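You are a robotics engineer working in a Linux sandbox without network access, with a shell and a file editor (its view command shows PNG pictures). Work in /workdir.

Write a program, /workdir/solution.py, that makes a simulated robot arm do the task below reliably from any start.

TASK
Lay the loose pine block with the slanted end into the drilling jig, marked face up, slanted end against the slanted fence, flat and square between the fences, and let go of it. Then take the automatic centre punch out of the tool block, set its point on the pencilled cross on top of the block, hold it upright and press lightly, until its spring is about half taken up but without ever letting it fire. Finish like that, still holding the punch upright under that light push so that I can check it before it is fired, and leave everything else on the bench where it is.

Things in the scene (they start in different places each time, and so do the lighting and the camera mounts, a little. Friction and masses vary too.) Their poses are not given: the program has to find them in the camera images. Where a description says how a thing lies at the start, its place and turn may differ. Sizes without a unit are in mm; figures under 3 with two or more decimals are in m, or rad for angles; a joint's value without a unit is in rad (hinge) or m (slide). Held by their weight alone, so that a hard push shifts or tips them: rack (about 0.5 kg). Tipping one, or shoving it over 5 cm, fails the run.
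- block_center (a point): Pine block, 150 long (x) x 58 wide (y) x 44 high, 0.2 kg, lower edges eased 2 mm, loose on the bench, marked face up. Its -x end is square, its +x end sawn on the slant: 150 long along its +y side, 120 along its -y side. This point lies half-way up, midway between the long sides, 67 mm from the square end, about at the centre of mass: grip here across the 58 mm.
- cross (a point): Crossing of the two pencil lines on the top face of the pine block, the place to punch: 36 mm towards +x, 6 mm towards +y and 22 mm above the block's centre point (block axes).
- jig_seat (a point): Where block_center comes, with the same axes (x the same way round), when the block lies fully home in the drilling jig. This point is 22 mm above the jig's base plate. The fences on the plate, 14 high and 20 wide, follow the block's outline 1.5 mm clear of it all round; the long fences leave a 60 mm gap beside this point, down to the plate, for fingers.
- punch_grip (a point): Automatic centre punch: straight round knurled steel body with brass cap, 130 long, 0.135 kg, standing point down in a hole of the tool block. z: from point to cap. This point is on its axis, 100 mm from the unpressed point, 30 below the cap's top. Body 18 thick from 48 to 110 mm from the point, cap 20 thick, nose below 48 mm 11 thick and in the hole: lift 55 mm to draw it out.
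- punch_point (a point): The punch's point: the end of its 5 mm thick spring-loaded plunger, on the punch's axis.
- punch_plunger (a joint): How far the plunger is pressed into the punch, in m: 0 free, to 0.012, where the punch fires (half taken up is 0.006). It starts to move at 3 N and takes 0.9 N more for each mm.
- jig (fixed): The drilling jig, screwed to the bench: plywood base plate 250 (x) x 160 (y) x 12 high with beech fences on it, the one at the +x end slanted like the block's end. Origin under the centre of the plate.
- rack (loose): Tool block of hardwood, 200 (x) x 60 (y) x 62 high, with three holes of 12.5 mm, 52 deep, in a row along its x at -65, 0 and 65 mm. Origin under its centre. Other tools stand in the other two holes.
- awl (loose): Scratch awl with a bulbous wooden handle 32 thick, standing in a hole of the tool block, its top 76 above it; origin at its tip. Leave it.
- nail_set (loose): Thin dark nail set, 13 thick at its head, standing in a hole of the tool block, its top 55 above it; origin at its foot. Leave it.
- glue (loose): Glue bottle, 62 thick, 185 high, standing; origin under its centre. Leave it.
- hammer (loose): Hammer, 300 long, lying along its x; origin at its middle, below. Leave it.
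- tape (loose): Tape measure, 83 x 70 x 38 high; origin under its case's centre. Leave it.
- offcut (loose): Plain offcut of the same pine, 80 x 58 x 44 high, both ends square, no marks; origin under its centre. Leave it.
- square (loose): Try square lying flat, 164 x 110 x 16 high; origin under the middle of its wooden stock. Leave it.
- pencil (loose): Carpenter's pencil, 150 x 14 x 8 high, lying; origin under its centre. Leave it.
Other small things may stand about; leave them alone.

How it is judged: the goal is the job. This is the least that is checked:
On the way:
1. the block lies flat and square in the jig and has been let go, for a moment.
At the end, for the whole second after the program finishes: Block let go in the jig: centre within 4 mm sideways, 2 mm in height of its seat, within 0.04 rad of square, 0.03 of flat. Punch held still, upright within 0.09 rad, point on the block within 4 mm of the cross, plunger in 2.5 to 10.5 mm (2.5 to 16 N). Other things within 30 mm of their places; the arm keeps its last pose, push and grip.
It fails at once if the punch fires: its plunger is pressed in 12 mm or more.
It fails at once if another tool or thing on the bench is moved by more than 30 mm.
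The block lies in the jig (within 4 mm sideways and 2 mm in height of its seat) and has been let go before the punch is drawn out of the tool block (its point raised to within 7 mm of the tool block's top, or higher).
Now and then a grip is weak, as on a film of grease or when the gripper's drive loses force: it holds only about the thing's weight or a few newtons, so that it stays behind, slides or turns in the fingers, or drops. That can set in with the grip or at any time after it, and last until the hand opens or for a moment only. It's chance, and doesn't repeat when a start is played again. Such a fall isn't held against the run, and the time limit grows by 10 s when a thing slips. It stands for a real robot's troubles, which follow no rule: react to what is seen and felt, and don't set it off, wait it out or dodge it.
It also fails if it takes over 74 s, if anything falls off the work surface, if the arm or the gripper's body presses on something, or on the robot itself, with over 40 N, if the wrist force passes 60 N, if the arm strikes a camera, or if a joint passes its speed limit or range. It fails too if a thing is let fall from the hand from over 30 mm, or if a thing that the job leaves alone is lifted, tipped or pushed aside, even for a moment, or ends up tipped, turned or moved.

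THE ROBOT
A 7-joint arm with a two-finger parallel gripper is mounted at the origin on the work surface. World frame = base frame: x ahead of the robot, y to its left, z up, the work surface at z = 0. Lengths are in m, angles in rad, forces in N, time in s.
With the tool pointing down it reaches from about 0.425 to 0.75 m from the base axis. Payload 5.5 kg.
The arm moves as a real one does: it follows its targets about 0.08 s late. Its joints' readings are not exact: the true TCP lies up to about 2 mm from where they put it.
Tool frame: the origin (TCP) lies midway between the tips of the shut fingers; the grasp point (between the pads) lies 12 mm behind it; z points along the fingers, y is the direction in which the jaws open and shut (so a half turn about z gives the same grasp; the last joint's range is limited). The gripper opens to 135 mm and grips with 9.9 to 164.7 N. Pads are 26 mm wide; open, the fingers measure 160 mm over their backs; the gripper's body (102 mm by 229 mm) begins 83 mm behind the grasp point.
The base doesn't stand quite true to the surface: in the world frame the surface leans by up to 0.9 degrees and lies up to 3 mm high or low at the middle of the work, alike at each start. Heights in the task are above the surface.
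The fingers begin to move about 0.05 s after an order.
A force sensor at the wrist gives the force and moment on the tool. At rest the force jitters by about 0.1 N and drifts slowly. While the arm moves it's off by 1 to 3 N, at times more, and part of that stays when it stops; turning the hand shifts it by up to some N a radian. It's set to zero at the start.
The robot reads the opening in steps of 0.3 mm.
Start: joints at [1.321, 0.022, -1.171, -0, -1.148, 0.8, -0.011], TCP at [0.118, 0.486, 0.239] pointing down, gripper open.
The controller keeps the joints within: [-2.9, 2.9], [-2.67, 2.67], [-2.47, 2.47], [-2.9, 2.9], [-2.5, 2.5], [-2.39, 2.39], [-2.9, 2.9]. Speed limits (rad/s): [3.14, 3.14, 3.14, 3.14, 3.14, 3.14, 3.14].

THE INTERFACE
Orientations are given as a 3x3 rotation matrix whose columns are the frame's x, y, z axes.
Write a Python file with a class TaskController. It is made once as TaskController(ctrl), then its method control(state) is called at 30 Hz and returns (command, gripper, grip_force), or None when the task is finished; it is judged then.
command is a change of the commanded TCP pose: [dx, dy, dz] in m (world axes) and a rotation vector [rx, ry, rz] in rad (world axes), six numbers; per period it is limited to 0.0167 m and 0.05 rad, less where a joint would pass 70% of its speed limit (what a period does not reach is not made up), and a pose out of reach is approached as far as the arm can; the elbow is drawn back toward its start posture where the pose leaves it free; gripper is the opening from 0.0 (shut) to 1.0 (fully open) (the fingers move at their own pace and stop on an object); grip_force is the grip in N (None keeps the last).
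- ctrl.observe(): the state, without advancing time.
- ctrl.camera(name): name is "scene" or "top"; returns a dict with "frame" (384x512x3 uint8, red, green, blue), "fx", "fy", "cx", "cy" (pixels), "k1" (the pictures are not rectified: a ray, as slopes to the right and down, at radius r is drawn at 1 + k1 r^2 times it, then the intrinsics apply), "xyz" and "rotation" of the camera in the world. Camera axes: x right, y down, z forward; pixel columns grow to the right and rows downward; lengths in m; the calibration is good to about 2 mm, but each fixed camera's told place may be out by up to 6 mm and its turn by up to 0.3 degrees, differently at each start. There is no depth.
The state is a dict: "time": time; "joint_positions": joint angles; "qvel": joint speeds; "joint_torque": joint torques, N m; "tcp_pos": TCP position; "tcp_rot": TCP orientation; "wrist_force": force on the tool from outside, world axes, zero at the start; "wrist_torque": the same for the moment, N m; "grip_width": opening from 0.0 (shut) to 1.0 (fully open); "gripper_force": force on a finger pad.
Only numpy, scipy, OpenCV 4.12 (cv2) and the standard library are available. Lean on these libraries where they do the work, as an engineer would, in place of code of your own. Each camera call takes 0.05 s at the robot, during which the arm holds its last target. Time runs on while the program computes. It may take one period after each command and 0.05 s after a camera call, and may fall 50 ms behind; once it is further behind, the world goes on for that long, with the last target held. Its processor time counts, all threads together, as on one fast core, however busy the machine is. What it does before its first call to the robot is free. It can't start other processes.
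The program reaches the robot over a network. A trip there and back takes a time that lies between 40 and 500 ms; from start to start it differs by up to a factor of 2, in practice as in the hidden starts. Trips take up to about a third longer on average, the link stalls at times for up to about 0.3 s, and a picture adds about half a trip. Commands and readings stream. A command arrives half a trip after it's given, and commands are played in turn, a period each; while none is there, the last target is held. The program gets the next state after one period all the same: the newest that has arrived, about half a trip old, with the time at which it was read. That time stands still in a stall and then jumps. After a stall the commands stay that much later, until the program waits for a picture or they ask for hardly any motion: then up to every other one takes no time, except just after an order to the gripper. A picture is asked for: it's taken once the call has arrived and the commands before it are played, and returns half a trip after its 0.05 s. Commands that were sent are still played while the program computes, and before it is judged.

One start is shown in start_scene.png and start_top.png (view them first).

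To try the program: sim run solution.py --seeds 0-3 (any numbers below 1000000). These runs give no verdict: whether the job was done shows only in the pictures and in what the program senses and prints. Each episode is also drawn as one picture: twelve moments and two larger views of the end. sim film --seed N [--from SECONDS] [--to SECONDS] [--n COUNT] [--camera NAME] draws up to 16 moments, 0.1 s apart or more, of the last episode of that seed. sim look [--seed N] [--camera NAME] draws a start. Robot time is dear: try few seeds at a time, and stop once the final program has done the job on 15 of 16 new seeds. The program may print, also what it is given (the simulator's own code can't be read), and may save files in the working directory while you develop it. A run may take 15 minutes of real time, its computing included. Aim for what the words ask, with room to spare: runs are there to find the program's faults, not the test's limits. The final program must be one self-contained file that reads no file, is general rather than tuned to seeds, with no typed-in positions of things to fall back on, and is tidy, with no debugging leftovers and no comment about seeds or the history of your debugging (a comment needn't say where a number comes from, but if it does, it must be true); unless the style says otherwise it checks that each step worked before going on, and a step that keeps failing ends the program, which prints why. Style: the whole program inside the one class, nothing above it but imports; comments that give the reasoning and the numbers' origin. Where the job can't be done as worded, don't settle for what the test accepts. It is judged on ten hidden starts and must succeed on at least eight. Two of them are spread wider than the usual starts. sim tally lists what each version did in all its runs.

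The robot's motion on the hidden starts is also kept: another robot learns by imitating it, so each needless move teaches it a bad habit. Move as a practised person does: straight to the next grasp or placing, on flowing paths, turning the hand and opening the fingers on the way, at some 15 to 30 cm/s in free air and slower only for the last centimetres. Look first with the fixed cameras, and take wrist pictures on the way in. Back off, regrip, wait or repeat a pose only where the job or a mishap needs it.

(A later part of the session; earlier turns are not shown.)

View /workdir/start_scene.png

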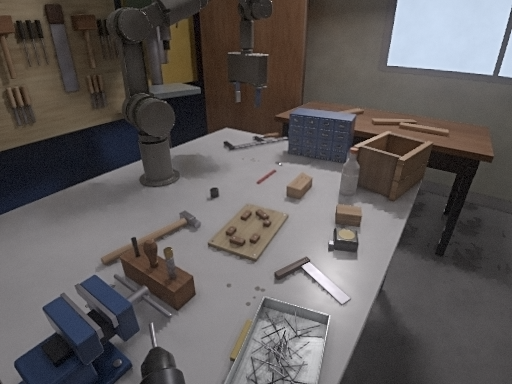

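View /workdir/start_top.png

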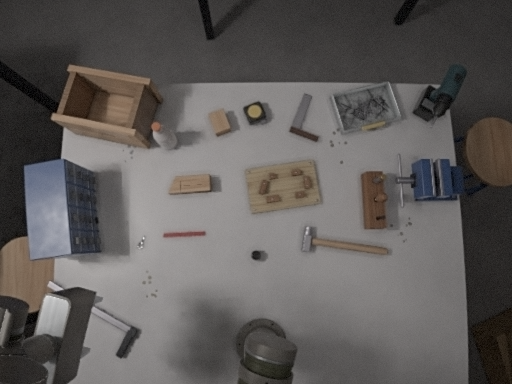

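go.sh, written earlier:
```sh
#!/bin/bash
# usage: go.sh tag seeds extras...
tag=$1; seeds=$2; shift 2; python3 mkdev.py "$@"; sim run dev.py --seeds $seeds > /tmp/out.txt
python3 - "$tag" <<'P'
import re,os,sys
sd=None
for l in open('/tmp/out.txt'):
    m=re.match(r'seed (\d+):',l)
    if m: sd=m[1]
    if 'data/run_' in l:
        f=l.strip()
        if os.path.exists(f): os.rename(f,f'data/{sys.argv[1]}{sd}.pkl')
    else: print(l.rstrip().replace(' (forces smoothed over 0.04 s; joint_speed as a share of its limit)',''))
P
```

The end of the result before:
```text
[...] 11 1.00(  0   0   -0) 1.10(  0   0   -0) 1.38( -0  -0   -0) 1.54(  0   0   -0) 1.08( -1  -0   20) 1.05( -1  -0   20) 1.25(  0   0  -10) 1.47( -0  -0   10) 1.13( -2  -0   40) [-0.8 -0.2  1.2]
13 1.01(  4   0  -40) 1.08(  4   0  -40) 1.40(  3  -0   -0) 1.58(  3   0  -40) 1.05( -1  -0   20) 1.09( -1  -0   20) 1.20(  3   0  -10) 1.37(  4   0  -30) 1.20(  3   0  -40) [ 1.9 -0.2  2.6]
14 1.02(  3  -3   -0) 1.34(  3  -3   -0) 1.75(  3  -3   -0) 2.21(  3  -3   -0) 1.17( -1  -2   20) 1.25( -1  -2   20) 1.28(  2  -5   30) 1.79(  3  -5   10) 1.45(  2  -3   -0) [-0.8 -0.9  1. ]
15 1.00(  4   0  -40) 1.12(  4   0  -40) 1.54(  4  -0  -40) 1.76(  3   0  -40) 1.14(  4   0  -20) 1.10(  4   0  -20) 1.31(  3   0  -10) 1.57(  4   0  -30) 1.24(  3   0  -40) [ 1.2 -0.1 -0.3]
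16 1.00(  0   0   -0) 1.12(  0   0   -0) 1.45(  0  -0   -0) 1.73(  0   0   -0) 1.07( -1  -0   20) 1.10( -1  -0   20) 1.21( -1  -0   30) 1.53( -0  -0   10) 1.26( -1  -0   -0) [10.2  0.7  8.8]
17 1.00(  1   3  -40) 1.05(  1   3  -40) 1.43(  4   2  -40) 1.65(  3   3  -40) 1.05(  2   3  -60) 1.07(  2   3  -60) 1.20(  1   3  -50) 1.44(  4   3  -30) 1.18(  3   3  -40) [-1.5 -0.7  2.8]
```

```bash
cd /workdir && cat -n solution.py | sed -n 1,520p
```

```bash
cd /workdir && cat mkdev.py go.sh x_slip.py x_probe.py; wc solution.py; ls; sim tally
```

```text
     1	from itertools import product
     2	
     3	import cv2
     4	import numpy as np
     5	from scipy.ndimage import gaussian_filter1d
     6	from scipy.optimize import differential_evolution
     7	from scipy.spatial.transform import Rotation
     8	
     9	
    10	class TaskController:
    11	    """Lays the block in the jig, then holds the centre punch half pressed on the cross."""
    12	
    13	    class Mishap(Exception):
    14	        """A step went wrong in a way that another try can mend."""
    15	
    16	    class GiveUp(Exception):
    17	        """The job cannot go on."""
    18	
    19	    RATE = 30
    20	    OPENING = 0.135
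    21	    BLOCK_OUTLINE = [(-67, -29), (53, -29), (83, 29), (-67, 29)]
    22	    CROSS = (0.036, 0.006, 0.044)
    23	    HOLES = (-0.065, 0.0, 0.065)
    24	    SEAT = (-0.008, 0.0, 0.012)
    25	    BENCH_POINT, BENCH_LEAN = (0.55, 0.0, 0.0045), (-0.0136, -0.0084, 0.0)
    26	    SPEED, CLIMB, TURN = 0.27, 0.18, 1.35
    27	    BLOCK_GRIP, PUNCH_GRIP = 30.0, 60.0
    28	    PUNCH_HOLD, POINT_HEIGHT = 0.084, 0.014
    29	    CELL = 0.004
    30	    BODY_Z = -111.5
    31	
    32	    def __init__(self, ctrl):
    33	        self.ctrl = ctrl
    34	        cv2.setNumThreads(1)
    35	        self.est, self.prior, self.sightings, self.lens, self.ties = {}, {}, {}, {}, []
    36	        self.opening, self.grip, self.looks = self.OPENING, self.BLOCK_GRIP, 0
    37	        self.down = self.frame(turn=(np.pi, 0, 0))
    38	        self.grid = np.mgrid[0:1:self.CELL, -0.8:0.8:self.CELL].transpose(1, 2, 0)
    39	        self.plate = [self.prism(self.box(250, 160), 0, 12)]
    40	        slanted = self.box(20, 52) @ self.frame(turn=(0, 0, -np.arctan2(30, 58)))[:2, :2].T + (70, -4)
    41	        self.fences = [self.prism(outline, 12, 26) for outline in (
    42	            self.box(32, 20, -54, 40.5), self.box(32, 20, -54, -40.5), self.box(45, 20, 44.5, 40.5),
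    43	            self.box(22, 20, 33, -40.5), self.box(20, 48, -86.5), slanted)]
    44	        self.block = [self.prism(self.BLOCK_OUTLINE, 0, 44)]
    45	        self.rack = [self.prism(self.box(200, 60), 0, 62)]
    46	        self.tools = [self.prism(self.disc(32, 1e3 * x), 62, 144) for x in self.HOLES]
    47	        self.punch = [self.prism(self.disc(5), 2, 14), self.prism(self.disc(11), 26, 48),
    48	                      self.prism(self.disc(18), 48, 110)]
    49	        self.underside = np.array([(-0.064 + a * (0.129 + 0.52 * y), y, 0)
    50	                                   for a in np.linspace(0, 1, 9) for y in np.linspace(-0.026, 0.026, 5)])
    51	        self.moved = np.eye(4)
    52	        self.script = self.job()
    53	
    54	    def control(self, state):
    55	        self.state = state
    56	        try:
    57	            return next(self.script), self.opening / self.OPENING, self.grip
    58	        except StopIteration:
    59	            return None
    60	        except self.GiveUp as why:
    61	            print("Stopped:", why)
    62	            return None
    63	
    64	    def note(self, *a):
    65	        pass
    66	
    67	    # ----------------------------------------------------------------- the job
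    68	
    69	    def job(self):
    70	        self.survey()
    71	        self.target = self.tcp()
    72	        yield from self.lay_block()
    73	        yield from self.set_punch()
    74	
    75	    def lay_block(self):
    76	        for _ in range(5):
    77	            try:
    78	                yield from self.pick_block()
    79	                yield from self.seat_block()
    80	                return
    81	            except self.Mishap as what:
    82	                print("Block:", what)
    83	                if (yield from self.find_block_again()):
    84	                    return
    85	        raise self.GiveUp("the block did not get into the jig in five tries")
    86	
    87	    def plan_block_grip(self):
    88	        lying, home = self.pose("bench", "block"), self.pose("bench", "jig", self.frame(self.SEAT))
    89	
    90	        def cost(option):
    91	            shift, height, flip = option
    92	            grip = self.frame((0, 0, height), (0, 0, flip)) @ self.down
    93	            pick = lying @ self.frame((0, shift, 0)) @ grip
    94	            return (self.effort(self.target, pick, 0.082) + self.effort(pick, home @ grip, 0.078)
    95	                    + 100 * (height - 0.016) + (2 + 20 * abs(shift) if shift else 0))
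    96	
    97	        shifts = (0, -0.02, 0.02, -0.035, 0.035, -0.05, 0.05) if self.level(lying) < 0.002 else (0,)
    98	        shift, height, flip = min(product(shifts, (0.016, 0.022, 0.028), (0, np.pi)), key=cost)
    99	        self.note("grip", shift, height, flip, cost((shift, height, flip)))
   100	        return shift, self.frame((0, 0, height), (0, 0, flip)) @ self.down
   101	
   102	    def pick_block(self):
   103	        shift, grip = self.plan_block_grip()
   104	        lying = self.pose("bench", "block")
   105	        self.moved = self.frame((0, shift, 0))
   106	        pick = lying @ self.moved @ grip
   107	        self.opening, self.grip = 0.082, self.BLOCK_GRIP
   108	        self.take_block(grip)
   109	        if shift:
   110	            leaning = [lying @ self.frame((0, 0.005 * np.sign(shift), 0.004), (-roll * np.sign(shift), 0, 0)) @ grip
   111	                       for roll in (0.15, 0.25, 0.35)]
   112	            first = min(leaning, key=lambda T: self.overlap(T, 0.082))
   113	            yield from self.follow(self.route(first, cruise=0.08, arrive=0.05))
   114	            yield from self.glide(pick, 0.06)
   115	        else:
   116	            yield from self.follow(self.route(pick, cruise=0.08, arrive=0.045))
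   117	        for _ in range(3):
   118	            yield from self.close_on(0.058)
   119	            self.see_block_gripped()
   120	            over = self.raised(self.seated(), 0.038)
   121	            load = self.apply(self.est["held"], self.underside)
   122	            if (yield from self.follow(self.route(over, 0.056 + grip[2, 3], 0.035, 0.002, load), 0.058)):
   123	                return
   124	            print("Block: the grip is weak; setting it down to grip again")
   125	            yield from self.lower(pick, ((0, 0.012), (0.012, 0.028)), 0, 8, 0.058)
   126	            yield from self.let_go(0.074)
   127	        raise self.Mishap("the grip stays weak")
   128	
   129	    def take_block(self, grip):
   130	        self.archive("held")
   131	        self.declare("held", np.linalg.inv(grip), [0.01, 0.0002, 0.005, 0.003, 0.02, 0.003])
   132	        self.archive("slip")
   133	        self.declare("slip", np.eye(4), [0] * 6)
   134	
   135	    def seated(self, *hand_error):
   136	        return self.pose("bench", "jig", self.frame(self.SEAT)) @ np.linalg.inv(self.pose(*hand_error, "held", "slip"))
   137	
   138	    def seat_block(self):
   139	        yield from self.settle()
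   140	        self.check_held(0.058)
   141	        error = self.see_block_carried()
   142	        goal = self.seated(error)
   143	        pace = (0.002, 0.006, 0.018, 0.032), (0.006, 0.014, 0.014, 0.09)
   144	        for _ in range(4):
   145	            touched, resisted = yield from self.lower(goal, pace, 0.006, 8, 0.058, give=True)
   146	            height = self.level(self.tcp()) - self.level(goal)
   147	            self.note("seat", touched, resisted, self.difference(goal, self.tcp()), self.load()[:3])
   148	            if not (touched and 0.009 < height < 0.018):
   149	                break
   150	            goal = self.frame(self.away_from_fence()) @ self.raised(self.tcp(), -height)
   151	            yield from self.glide(self.raised(goal, height + 0.006), 0.03)
   152	        yield from self.after_touch(self.seated(error), self.rest[:3])
   153	        last = self.pose(self.tcp(), error, "held", "slip")
   154	        self.note("placed", self.difference(self.pose("bench", "jig", self.frame(self.SEAT)), last))
   155	        yield from self.let_go(0.078)
   156	        if not (touched and abs(height) < 0.004 and resisted < 0.005):
   157	            if not self.in_seat(self.find_resting(last, [self.picture("scene")], 0.012, 0.12)):
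   158	                raise self.Mishap("it does not lie in the jig")
   159	        self.block_is_home(last)
   160	
   161	    def in_seat(self, T):
   162	        off = self.difference(self.pose("jig", self.frame(self.SEAT)), T)
   163	        self.note("in seat?", off)
   164	        return np.hypot(*off[:2]) < 0.005 and off[2] < 0.002 and np.linalg.norm(off[3:]) < 0.06
   165	
   166	    def block_is_home(self, last):
   167	        seat = self.pose("jig", self.frame(self.SEAT))
   168	        off = self.difference(self.est["bench"] @ seat, last)[:2].clip(-0.0025, 0.0025) * (0.5, 0.7)
   169	        self.archive("block")
   170	        self.declare("block", seat @ self.frame((*off, 0)), [0.001, 0.0006, 0, 0, 0, 0.005])
   171	
   172	    def after_touch(self, T, rest):
   173	        yield from ()
   174	
   175	    def away_from_fence(self):
   176	        block, load = self.pose(self.tcp(), "held", "slip"), self.load()
   177	        sensor = self.apply(self.tcp(), (0, 0, -0.25))
   178	        moment = (load[3:] - np.cross(block[:3, 3] - sensor, load[:3])) @ block[:3, :3]
   179	        contact = np.array([-moment[1], moment[0]]) / (load[:3] @ block[:3, 2])
   180	        self.note("contact", contact * 1e3)
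   181	        return block[:3, :2] @ (-0.0025 * np.sign(contact) * (abs(contact) > (0.035, 0.012)))
   182	
   183	    def find_block_again(self):
   184	        last = self.pose(self.firm_pose, "held", "slip")
   185	        yield from self.let_go(0.082)
   186	        bearing = np.arctan2(last[1, 3], last[0, 3])
   187	        aside = bearing - np.copysign(max(0.6, abs(bearing) + 0.05), bearing)
   188	        yaw = self.heading(self.target) + aside - np.arctan2(self.target[1, 3], self.target[0, 3])
   189	        goal = self.est["bench"] @ self.frame((0.46 * np.cos(aside), 0.46 * np.sin(aside), 0.13), (0, 0, yaw)) @ self.down
   190	        yield from self.follow(self.route(goal, cruise=0.1, leave=0.05))
   191	        yield from self.settle()
   192	        views = [self.picture("top"), self.picture("scene")]
   193	        found = self.find_resting(last, views, 0.06, 0.6)
   194	        if self.in_seat(found):
   195	            self.block_is_home(self.est["bench"] @ found)
   196	            return True
   197	        self.archive("block")
   198	        self.declare("block", found, [0.003, 0.003, 0.0005, 0.005, 0.005, 0.02])
   199	        others = [([self.tcp()], sum(self.hand_shape(), [])), (["bench", "jig"], self.fences)] + self.standing("block")
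   200	        for view in views:
   201	            self.sight(view, ["bench", "block"], self.block, others, 1.5, creases=True)
   202	        self.solve(["block"])
   203	        return False
   204	
   205	    def set_punch(self):
   206	        self.paint("block", self.block)
   207	        grasp = self.choose_punch_grip()
   208	        self.grip = self.PUNCH_GRIP
   209	        clear = self.level(self.target) + 0.035
   210	        for command in self.follow(self.route(grasp, cruise=0.08, leave=0.04, arrive=0.056)):
   211	            if self.level(self.tcp()) > clear:
   212	                self.opening = 0.042
   213	            yield command
   214	        for _ in range(4):
   215	            try:
   216	                yield from self.draw_punch()
   217	                yield from self.press_punch()
   218	                return
   219	            except self.Mishap as what:
   220	                print("Punch:", what)
   221	                yield from self.restore_punch(grasp)
   222	        raise self.GiveUp("the punch could not be set on the cross in four tries")
   223	
   224	    def choose_punch_grip(self):
   225	        at = self.pose("bench", "rack", self.frame((self.hole, 0, self.POINT_HEIGHT + self.PUNCH_HOLD)))
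   226	        options = [at @ self.frame(turn=(0, 0, yaw)) @ self.down for yaw in np.arange(0, 2 * np.pi, 0.1)]
   227	        return min(options, key=lambda T: self.effort(self.target, T, 0.042))
   228	
   229	    def on_cross(self, yaw, *hand_error):
   230	        T = self.est["bench"] @ self.frame(turn=(0, 0, yaw))
   231	        T[:3, 3] = self.apply(self.pose("bench", "block"), self.CROSS)
   232	        return T @ np.linalg.inv(self.pose(*hand_error, "punch"))
   233	
   234	    def draw_punch(self):
   235	        self.archive("punch")
   236	        self.declare("punch", self.frame((0, 0, self.PUNCH_HOLD)) @ self.down, [0.002, 0.0003, 0, 0.003, 0.02, 0])
   237	        yield from self.close_on(0.018)
   238	        ray = self.pose("bench", "block")[:3, 3] - self.est["scene"][:3, 3]
   239	        self.yaw = min(np.arctan2(ray[1], ray[0]) + np.array([-0.5, 0.5]) * np.pi,
   240	                       key=lambda yaw: self.effort(self.target, self.on_cross(yaw), 0.018))
   241	        route = self.route(self.raised(self.on_cross(self.yaw), 0.018), self.PUNCH_HOLD + 0.085, 0.06, 0.002,
   242	                           [self.est["punch"][:3, 3]])
   243	        if not (yield from self.follow(route, 0.018)):
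   244	            raise self.Mishap("the grip is weak")
   245	
   246	    def press_punch(self):
   247	        yield from self.settle()
   248	        self.check_held(0.018)
   249	        self.tare()
   250	        goal = self.on_cross(self.yaw, self.see_punch())
   251	        touched, resisted = yield from self.lower(goal, ((0.003, 0.012), (0.012, 0.029)), 0.018, 7, 0.018)
   252	        self.note("press", touched, resisted, self.difference(goal, self.tcp()), self.load()[:3])
   253	        yield from self.hold(10)
   254	        if touched and self.push() < 7.5:
   255	            touched, _ = yield from self.lower(self.target, ((0,), (0.005,)), 0.006, 7.9, 0.018)
   256	            yield from self.hold(10)
   257	        error = self.see_punch()
   258	        off = self.difference(self.pose("bench", "block", self.frame(self.CROSS)), self.pose(self.tcp(), error, "punch"))
   259	        lean = np.linalg.norm(np.cross(self.pose(self.tcp(), "punch")[:3, 2], self.est["bench"][:3, 2]))
   260	        self.note("final", off, lean, self.push())
   261	        if not (touched and 6.5 < self.push() < 11.5):
   262	            self.est["punch"] = self.est["punch"] @ self.frame((0, 0, max(0, -off[2] - 0.002)))
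   263	            raise self.Mishap("it slides in the fingers under the push")
   264	        if np.hypot(*off[:2]) > 0.003 or lean > 0.06:
   265	            raise self.Mishap("it has shifted off the cross")
   266	
   267	    def restore_punch(self, grasp):
   268	        if abs(self.width() - 0.018) > 0.004:
   269	            if np.linalg.norm(self.difference(grasp, self.firm_pose)[:2]) > 0.004:
   270	                raise self.GiveUp("the punch has fallen out of the hand")
   271	        else:
   272	            goal = grasp
   273	            if np.linalg.norm(self.difference(grasp, self.target)[:2]) > 0.006:
   274	                upright = grasp @ self.frame((0, 0, self.PUNCH_HOLD)) @ self.down
   275	                goal = upright @ np.linalg.inv(self.est["punch"])
   276	                route = self.route(self.raised(goal, 0.058), self.PUNCH_HOLD + 0.085, 0.02, 0.004, [self.est["punch"][:3, 3]])
   277	                yield from self.follow(route)
   278	                yield from self.hold(8)
   279	                self.tare()
   280	            yield from self.lower(goal, ((0.003, 0.012), (0.012, 0.028)), 0.012, 6, give=True)
   281	            self.note("restored", self.difference(goal, self.tcp()), self.load()[:3])
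   282	            if self.level(self.tcp()) > self.level(goal) + 0.02:
   283	                raise self.GiveUp("the punch will not go back into its hole for a fresh grip")
   284	        yield from self.let_go(0.042)
   285	        yield from self.glide(grasp, 0.08)
   286	
   287	    # ------------------------------------------------------------------ motion
   288	
   289	    def tcp(self):
   290	        T = np.eye(4)
   291	        T[:3, :3], T[:3, 3] = self.state["tcp_rot"], self.state["tcp_pos"]
   292	        return T
   293	
   294	    def width(self):
   295	        return self.state["grip_width"] * self.OPENING
   296	
   297	    def load(self):
   298	        return np.r_[self.state["wrist_force"], self.state["wrist_torque"]] - self.rest
   299	
   300	    def tare(self):
   301	        self.rest = np.r_[self.state["wrist_force"], self.state["wrist_torque"]]
   302	
   303	    def push(self):
   304	        return self.load()[:3] @ self.est["bench"][:3, 2]
   305	
   306	    def raised(self, T, height):
   307	        return self.frame(height * self.est["bench"][:3, 2]) @ T
   308	
   309	    def level(self, T):
   310	        return self.apply(np.linalg.inv(self.est["bench"]), T[:3, 3])[2]
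   311	
   312	    @staticmethod
   313	    def heading(T):
   314	        return np.arctan2(T[1, 1], T[0, 1]) + np.pi / 2
   315	
   316	    def wrist(self, T):
   317	        return (np.arctan2(T[1, 3], T[0, 3]) - self.heading(T)) % (2 * np.pi) - np.pi
   318	
   319	    def sweep(self, start, goal):
   320	        swing = np.arctan2(goal[1, 3], goal[0, 3]) - np.arctan2(start[1, 3], start[0, 3])
   321	        return swing - self.wrist(goal) + self.wrist(start)
   322	
   323	    def hand_points(self, opening):
   324	        finger = [(x, s * (opening / 2 + y), 0) for x in (-0.013, 0.013) for y in (0, 0.013) for s in (-1, 1)]
   325	        slides = [(x, s * (opening / 2 + y), -0.095) for x in (-0.028, 0, 0.028) for y in (0.02, 0.042) for s in (-1, 1)]
   326	        body = [(x, y, -0.112) for x in np.linspace(-0.034, 0.034, 5) for y in np.linspace(-0.114, 0.114, 13)]
   327	        return np.array(finger + slides + body + [(x, y, -0.095) for x in (-0.05, -0.068) for y in (-0.013, 0.013)])
   328	
   329	    def relief_at(self, relief, xy):
   330	        cells = np.round((xy - self.grid[0, 0]) / self.CELL).astype(int)
   331	        return relief[cells[..., 0].clip(0, len(relief) - 1), cells[..., 1].clip(0, relief.shape[1] - 1)]
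   332	
   333	    def overlap(self, T, opening):
   334	        points = self.apply(np.linalg.inv(self.est["bench"]) @ T, self.hand_points(opening))
   335	        return (self.relief_at(self.keep_out, points[:, :2]) + 0.004 - points[:, 2]).clip(0, 0.01).sum()
   336	
   337	    def effort(self, start, goal, opening):
   338	        return abs(self.sweep(start, goal)) + 400 * self.overlap(goal, opening) + 100 * (abs(self.wrist(goal)) > 2.75)
   339	
   340	    def stroke(self, seconds, blend=10):
   341	        speed = np.convolve(np.ones(max(1, int(np.ceil(seconds * self.RATE)))), np.hanning(blend + 2)[1:-1])
   342	        return np.cumsum(speed) / speed.sum()
   343	
   344	    def route(self, goal, cruise, leave=0.0, arrive=0.0, load=np.zeros((0, 3))):
   345	        back = np.linalg.inv(self.est["bench"])
   346	        start, goal = back @ self.target, back @ goal
   347	        points = np.vstack([self.hand_points(self.opening or self.width()), load])
   348	        routes = [self.route_via(start, goal, inward, cruise, leave, arrive, points) for inward in (0, 0.04, 0.08)]
   349	        best = int(np.argmin([len(route) + 100 * route[:, 2, 3].max() + 2 * k for k, route in enumerate(routes)]))
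   350	        self.note("route", best, len(routes[best]), routes[best][:, 2, 3].max())
   351	        return self.est["bench"] @ routes[best]
   352	
   353	    def route_via(self, start, goal, inward, cruise, leave, arrive, points):
   354	        (a, z0), (b, z1) = ((T[:2, 3], T[2, 3]) for T in (start, goal))
   355	        middle, reach = (a + b) / 2, np.hypot(*(a + b) / 2)
   356	        bow = middle * (max(reach - inward, min(0.44, np.hypot(*a), np.hypot(*b))) / reach - 1)
   357	        yaw = self.sweep(start, goal)
   358	        tilt = self.difference(np.eye(4), self.frame(turn=(0, 0, -yaw)) @ goal @ np.linalg.inv(start))[3:]
   359	
   360	        def poses(u, z):
   361	            T = np.tile(np.eye(4), (len(u), 1, 1))
   362	            turn = Rotation.from_rotvec(np.outer(u, (0, 0, yaw))) * Rotation.from_rotvec(np.outer(u, tilt))
   363	            T[:, :3, :3] = turn.as_matrix() @ start[:3, :3]
   364	            T[:, :2, 3], T[:, 2, 3] = a + np.outer(u, b - a) + np.outer(4 * u * (1 - u), bow), z
   365	            return T
   366	
   367	        length = np.hypot(np.hypot(*(b - a)), 2.3 * np.hypot(*bow))
   368	        u = self.stroke(max(length / self.SPEED, np.hypot(yaw, np.linalg.norm(tilt)) / self.TURN), 12)
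   369	        gone, left = np.array([u, 1 - u]) * (length + 0.1 * abs(yaw))
   370	        swept = self.apply(poses(u, 0), points)
   371	        floor = np.maximum((self.relief_at(self.keep_out, swept[..., :2]) - swept[..., 2]).max(1) + 0.01,
   372	                           np.minimum(cruise, np.minimum(z0 + leave + 0.8 * gone, z1 + arrive + 0.8 * left)))
   373	        floor[np.minimum(gone, left) < 0.001] = -1
   374	        peak = max(z0, z1, floor.max())
   375	        up = np.r_[z0, z0 + (peak - z0) * self.stroke((peak - z0) / self.CLIMB)]
   376	        down = np.r_[0, (peak - z1) * self.stroke((peak - z1) / self.CLIMB)]
   377	
   378	        def height(steps, sink):
   379	            return up.take(steps + 1, mode="clip") - down.take(steps + 1 - sink, mode="clip")
   380	
   381	        steps = np.arange(len(u))
   382	        wait = next(k for k in range(len(up)) if (up.take(steps + 1 + k, mode="clip") > floor - 1e-6).all())
   383	        sink = next(k for k in range(max(0, wait + len(u) - len(down)), wait + len(u) + 1)
   384	                    if (height(steps + wait, k) > floor - 1e-6).all())
   385	        steps = np.arange(max(len(up) - 1, wait + len(u), sink + len(down) - 1))
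   386	        return poses(np.r_[0, u].take(steps + 1 - wait, mode="clip"), height(steps, sink))
   387	
   388	    def send(self, T):
   389	        turn = Rotation.from_matrix(T[:3, :3] @ self.target[:3, :3].T).as_rotvec()
   390	        self.pace = np.r_[T[:3, 3] - self.target[:3, 3], turn]
   391	        self.target = T
   392	        return self.pace
   393	
   394	    def hold(self, periods):
   395	        for _ in range(periods):
   396	            yield self.send(self.target)
   397	
   398	    def brake(self):
   399	        pace = self.pace
   400	        for share in (0.75, 0.5, 0.3, 0.15, 0.05):
   401	            T = self.frame(turn=share * pace[3:]) @ self.target
   402	            T[:3, 3] = self.target[:3, 3] + share * pace[:3]
   403	            yield self.send(T)
   404	
   405	    def follow(self, route, thickness=None):
   406	        firm_at = self.state["time"]
   407	        for T in route:
   408	            if thickness:
   409	                if self.state["gripper_force"] > 0.6 * self.grip:
   410	                    firm_at = self.state["time"]
   411	                lifting = np.linalg.norm(self.difference(route[0], T)[:2]) < 0.004 and self.level(T) > self.level(self.target)
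   412	                if not self.holding(thickness) or lifting and self.state["time"] > firm_at + 0.08:
   413	                    yield from self.brake()
   414	                    self.check_held(thickness)
   415	                    return False
   416	            yield self.send(T)
   417	        return True
   418	
   419	    def holding(self, thickness):
   420	        held = abs(self.width() - thickness) < 0.005
   421	        if held:
   422	            self.firm_pose = self.tcp()
   423	        return held
   424	
   425	    def check_held(self, thickness):
   426	        if not self.holding(thickness):
   427	            raise self.Mishap("it is not between the fingers")
   428	
   429	    def settle(self):
   430	        for _ in range(15):
   431	            if np.linalg.norm(self.tcp()[:3, 3] - self.target[:3, 3]) < 0.004:
   432	                break
   433	            yield self.send(self.target)
   434	
   435	    def glide(self, goal, speed):
   436	        start, move = self.target, self.difference(self.target, goal)
   437	        for s in self.stroke(max(np.linalg.norm(move[:3]) / speed, np.linalg.norm(move[3:]) / 0.8), 6):
   438	            yield self.send(start @ self.frame(s * move[:3], s * move[3:]))
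   439	
   440	    def close_on(self, thickness):
   441	        self.opening, self.firm_pose = 0.0, self.tcp()
   442	        for _ in range(45):
   443	            yield self.send(self.target)
   444	            if self.state["gripper_force"] > 3 and self.width() < thickness + 0.005 or self.width() < thickness - 0.005:
   445	                break
   446	        self.tare()
   447	        self.note("closed", self.width(), self.state["gripper_force"], self.state["wrist_force"])
   448	        self.check_held(thickness)
   449	
   450	    def let_go(self, opening):
   451	        enough, self.opening = min(self.width() + 0.002, opening - 0.002), opening
   452	        for _ in range(45):
   453	            if self.width() > enough:
   454	                return
   455	            yield self.send(self.target)
   456	        raise self.GiveUp("the fingers do not open")
   457	
   458	    def lower(self, goal, pace, beyond, limit, thickness=None, give=False):
   459	        up = self.est["bench"][:3, 2]
   460	        height = self.level(self.target) - self.level(goal)
   461	        start = self.difference(self.raised(goal, height), self.target)
   462	        speed, trim, shift, resisted, above = 0.0, np.zeros(3), np.zeros(3), 0.0, height
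   463	        for step in range(240):
   464	            if thickness:
   465	                self.check_held(thickness)
   466	            off, load = self.tcp()[:3, 3] - goal[:3, 3] - shift, self.load()
   467	            was, above, push = above, off @ up, self.push()
   468	            sideways = load[:3] - push * up
   469	            if speed < 0.03 and push > (3 if give and above < 0.003 else limit):
   470	                return True, resisted
   471	            if above < -beyond + 0.001:
   472	                break
   473	            if speed < 0.03 and push > 2.5:
   474	                resisted += was - above
   475	            if speed < 0.03 and np.linalg.norm(load[:3]) < 1.2:
   476	                self.rest += 0.1 * load
   477	            excess = np.linalg.norm(sideways) - 1.5 - 0.3 * abs(push)
   478	            if give and speed < 0.03 and excess > 0:
   479	                shift = np.clip(shift + min(1e-4 * excess, 3e-4) * sideways / np.linalg.norm(sideways), -0.004, 0.004)
   480	            speed = min(speed + 0.02, np.interp(height, *pace) * (0.5 if give and push > 3 else 1))
   481	            height = min(height, max(height - speed / self.RATE, above - 0.0018 - 0.2 * speed))
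   482	            if step > 6:
   483	                trim += 0.3 * (np.clip(-0.7 * (off - above * up), -0.0015, 0.0015) - trim)
   484	            left = max(0, 1 - (step + 1) / 6) * start
   485	            yield self.send(self.frame(trim + shift) @ self.raised(goal, height) @ self.frame(left[:3], left[3:]))
   486	        return False, resisted
   487	
   488	    # ------------------------------------------------------------------- looks
   489	
   490	    def survey(self):
   491	        self.declare("bench", self.frame(self.BENCH_POINT, self.BENCH_LEAN) @ self.frame((-self.BENCH_POINT[0], 0, 0)),
   492	                     [0, 0, 0.0003, 0.0005, 0.0005, 0])
   493	        top, scene = self.picture("top"), self.picture("scene")
   494	        for name, outline, height, turn, taken in (
   495	                ("jig", self.box(250, 160), 0.012, np.pi, ()),
   496	                ("rack", self.box(200, 60), 0.062, np.pi, [("jig", 0.1)]),
   497	                ("block", self.BLOCK_OUTLINE, 0.044, 2 * np.pi, [("jig", 0.1), ("rack", 0.06)])):
   498	            score, T = self.search(top, outline, height, turn, taken)
   499	            if score < 0.62:
   500	                raise self.GiveUp("cannot find the %s" % name)
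   501	            self.declare(name, T, [0.02, 0.02, 0, 0, 0, 0.2])
   502	        things = dict(jig=self.plate, rack=self.rack, block=self.block)
   503	        for view, reach, free in ((top, 4, list(things)), (top, 2, list(things)), (scene, 6, ["scene"]),
   504	                                  (scene, 3, None), (scene, 1.5, None), (top, 1.5, None)):
   505	            if free is None and reach == 1.5 and view is scene:
   506	                self.orient_jig(top, scene)
   507	            for name, solids in things.items():
   508	                others = self.standing(name) + [(["bench", "rack"], self.tools)]
   509	                self.sight(view, ["bench", name], solids, others, reach, reach < 2, True)
   510	            self.solve(free, reach / 4)
   511	        self.see_hand(scene, [], (4, 2, 1.5))
   512	        self.hole = self.find_punch(top, scene)
   513	        self.map_obstacles(top, scene)
   514	        self.before = {}
   515	        for view in top, scene:
   516	            view["image"][self.silhouettes(view, [(["bench", "block"], self.block)], 4)] = view["white"], 0
   517	            self.before[view["camera"]] = view["image"]
   518	
   519	    def standing(self, *but):
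   520	        things = dict(jig=self.plate, rack=self.rack + self.tools, block=self.block)
```

```text
import sys
s=open('solution.py').read().replace('class TaskController:','class Base:')
s+='''

import pickle,time,atexit
np.set_printoptions(precision=2,suppress=True,linewidth=200)
class Spy:
    def __init__(s,c,o): s.c=c;s.o=o
    def observe(s): return s.c.observe()
    def camera(s,n):
        d=s.c.camera(n); s.o.pics.append((n,d,s.c.observe(),len(s.o.log))); return d
class TaskController(Base):
    def __init__(s,c):
        s.extra={};s.pics=[];s.log=[];s.fn='data/run_%d.pkl'%time.time_ns();print(s.fn); Base.__init__(s,Spy(c,s))
    def note(s,*a):
        print('%.2f'%s.state['time'],*[x*1e3 if isinstance(x,np.ndarray) and x.shape==(6,) and abs(x).max()<2.9 else round(float(x),4) if isinstance(x,(float,np.floating)) else x for x in a])
    def control(s,st):
        try: r=Base.control(s,st)
        except Exception:
            import traceback; print(traceback.format_exc()[-900:]); r=None
        s.log.append((st,s.target.copy() if hasattr(s,'target') else None,s.opening,s.grip))
        if r is None: pickle.dump((s.log,s.pics,dict(s.est,**s.extra)),open(s.fn,'wb'))
        return r
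'''
for f in sys.argv[1:]: s+=open(f).read()
open('dev.py','w').write(s)
#!/bin/bash
# usage: go.sh tag seeds extras...
tag=$1; seeds=$2; shift 2; python3 mkdev.py "$@"; sim run dev.py --seeds $seeds > /tmp/out.txt
python3 - "$tag" <<'P'
import re,os,sys
sd=None
for l in open('/tmp/out.txt'):
    m=re.match(r'seed (\d+):',l)
    if m: sd=m[1]
    if 'data/run_' in l:
        f=l.strip()
        if os.path.exists(f): os.rename(f,f'data/{sys.argv[1]}{sd}.pkl')
    else: print(l.rstrip().replace(' (forces smoothed over 0.04 s; joint_speed as a share of its limit)',''))
P
    def send(s,T):
        st=s.state; k=(s.opening==0 and st['gripper_force']<0.8*s.grip, round(st['grip_width']*135/2))
        if s.opening==0 and getattr(s,'_c',0) and k!=getattr(s,'_k',k) and getattr(s,'_n',0)<12: s._n=getattr(s,'_n',0)+1; s.note('GRIP CHANGE',st['gripper_force'],st['grip_width']*135)
        if s.opening==0: s._k=k
        elif hasattr(s,'_k'): del s._k; s._c=0
        if s.opening==0 and st['gripper_force']>0.8*s.grip: s._c=1
        return Base.send(s,T)
    def after_touch(s,T,rest):
        yield from s.hold(5)
        s.note('peak',s.state['wrist_force']-rest)
        yield from s.glide(s.raised(s.target,0.009),0.04); yield from s.hold(8)
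        T0=s.target.copy(); home=s.pose('bench','jig',s.frame(s.SEAT)); out=[]; raw=[]
        for ax in (1,0):
            p=[]
            for sg in (1,-1):
                d=home[:3,ax]*sg; f0=rest
                for i in range(70):
                    if (f0-s.state['wrist_force'])@d>2.5 and i>8: break
                    yield s.send(s.frame(d*0.00015)@s.target)
                p.append((s.tcp()[:3,3]-T[:3,3])@home[:3,ax]); raw.append(s.tcp())
                yield from s.glide(T0,0.02); yield from s.hold(4)
            out+=p
            T0=s.frame(home[:3,ax]*(np.mean(p)-(T0[:3,3]-T[:3,3])@home[:3,ax]))@T0; yield from s.glide(T0,0.02); yield from s.hold(12)
        o=np.array(out)*1e3; print('TRUTH seat minus estimate (block axes) x %.2f y %.2f, play x %.2f y %.2f'%(o[2:].mean(),o[:2].mean(),o[2]-o[3],o[0]-o[1]))
        G=s.frame(home[:3,0]*o[2:].mean()/1e3+home[:3,1]*o[:2].mean()/1e3)@T
        yield from s.lower(G,((0.002,0.006),(0.006,0.014)),0.005,3)
        G=s.frame(home[:3,2]*((s.tcp()[:3,3]-G[:3,3])@home[:3,2]))@G
        s.extra['truth']=G
  950  5404 50148 solution.py
cap.py
coarse.py
data
dev.py
go.sh
mkdev.py
off.py
pics
probe.py
rep.py
rv.py
solution.py
start_scene.png
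start_top.png
t1.py
t10.py
t2.py
t3.py
t4.py
t5.py
t6.py
t7.py
t8.py
t9.py
util.py
vis.py
x_cap.py
x_probe.py
x_slip.py
x_touch.py
version 1, cap.py: 30 runs, on seeds 0-29; peak wrist force 0 N, highest fall 0 mm, largest shift of a thing to be left alone 0 mm
version 2, probe.py: 1 runs, on seeds 3; peak wrist force 60 N, highest fall 0 mm, largest shift of a thing to be left alone 0 mm
version 3, probe.py: 1 runs, on seeds 3; peak wrist force 14 N, highest fall 0 mm, largest shift of a thing to be left alone 0 mm
version 4, dev.py: 1 runs, on seeds 3; peak wrist force 31 N, highest fall 0 mm, largest shift of a thing to be left alone 0 mm
version 5, dev.py: 4 runs, on seeds 5-8; peak wrist force 46 N, highest fall 4 mm, largest shift of a thing to be left alone 2 mm
version 6, dev.py: 1 runs, on seeds 8; peak wrist force 19 N, highest fall 6 mm, largest shift of a thing to be left alone 1 mm
version 7, dev.py: 4 runs, on seeds 9-12; peak wrist force 27 N, highest fall 1 mm, largest shift of a thing to be left alone 0 mm
version 8, dev.py: 8 runs, on seeds 9-11,13-17; peak wrist force 35 N, highest fall 0 mm, largest shift of a thing to be left alone 0 mm
The program as it stands hasn't run.
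```

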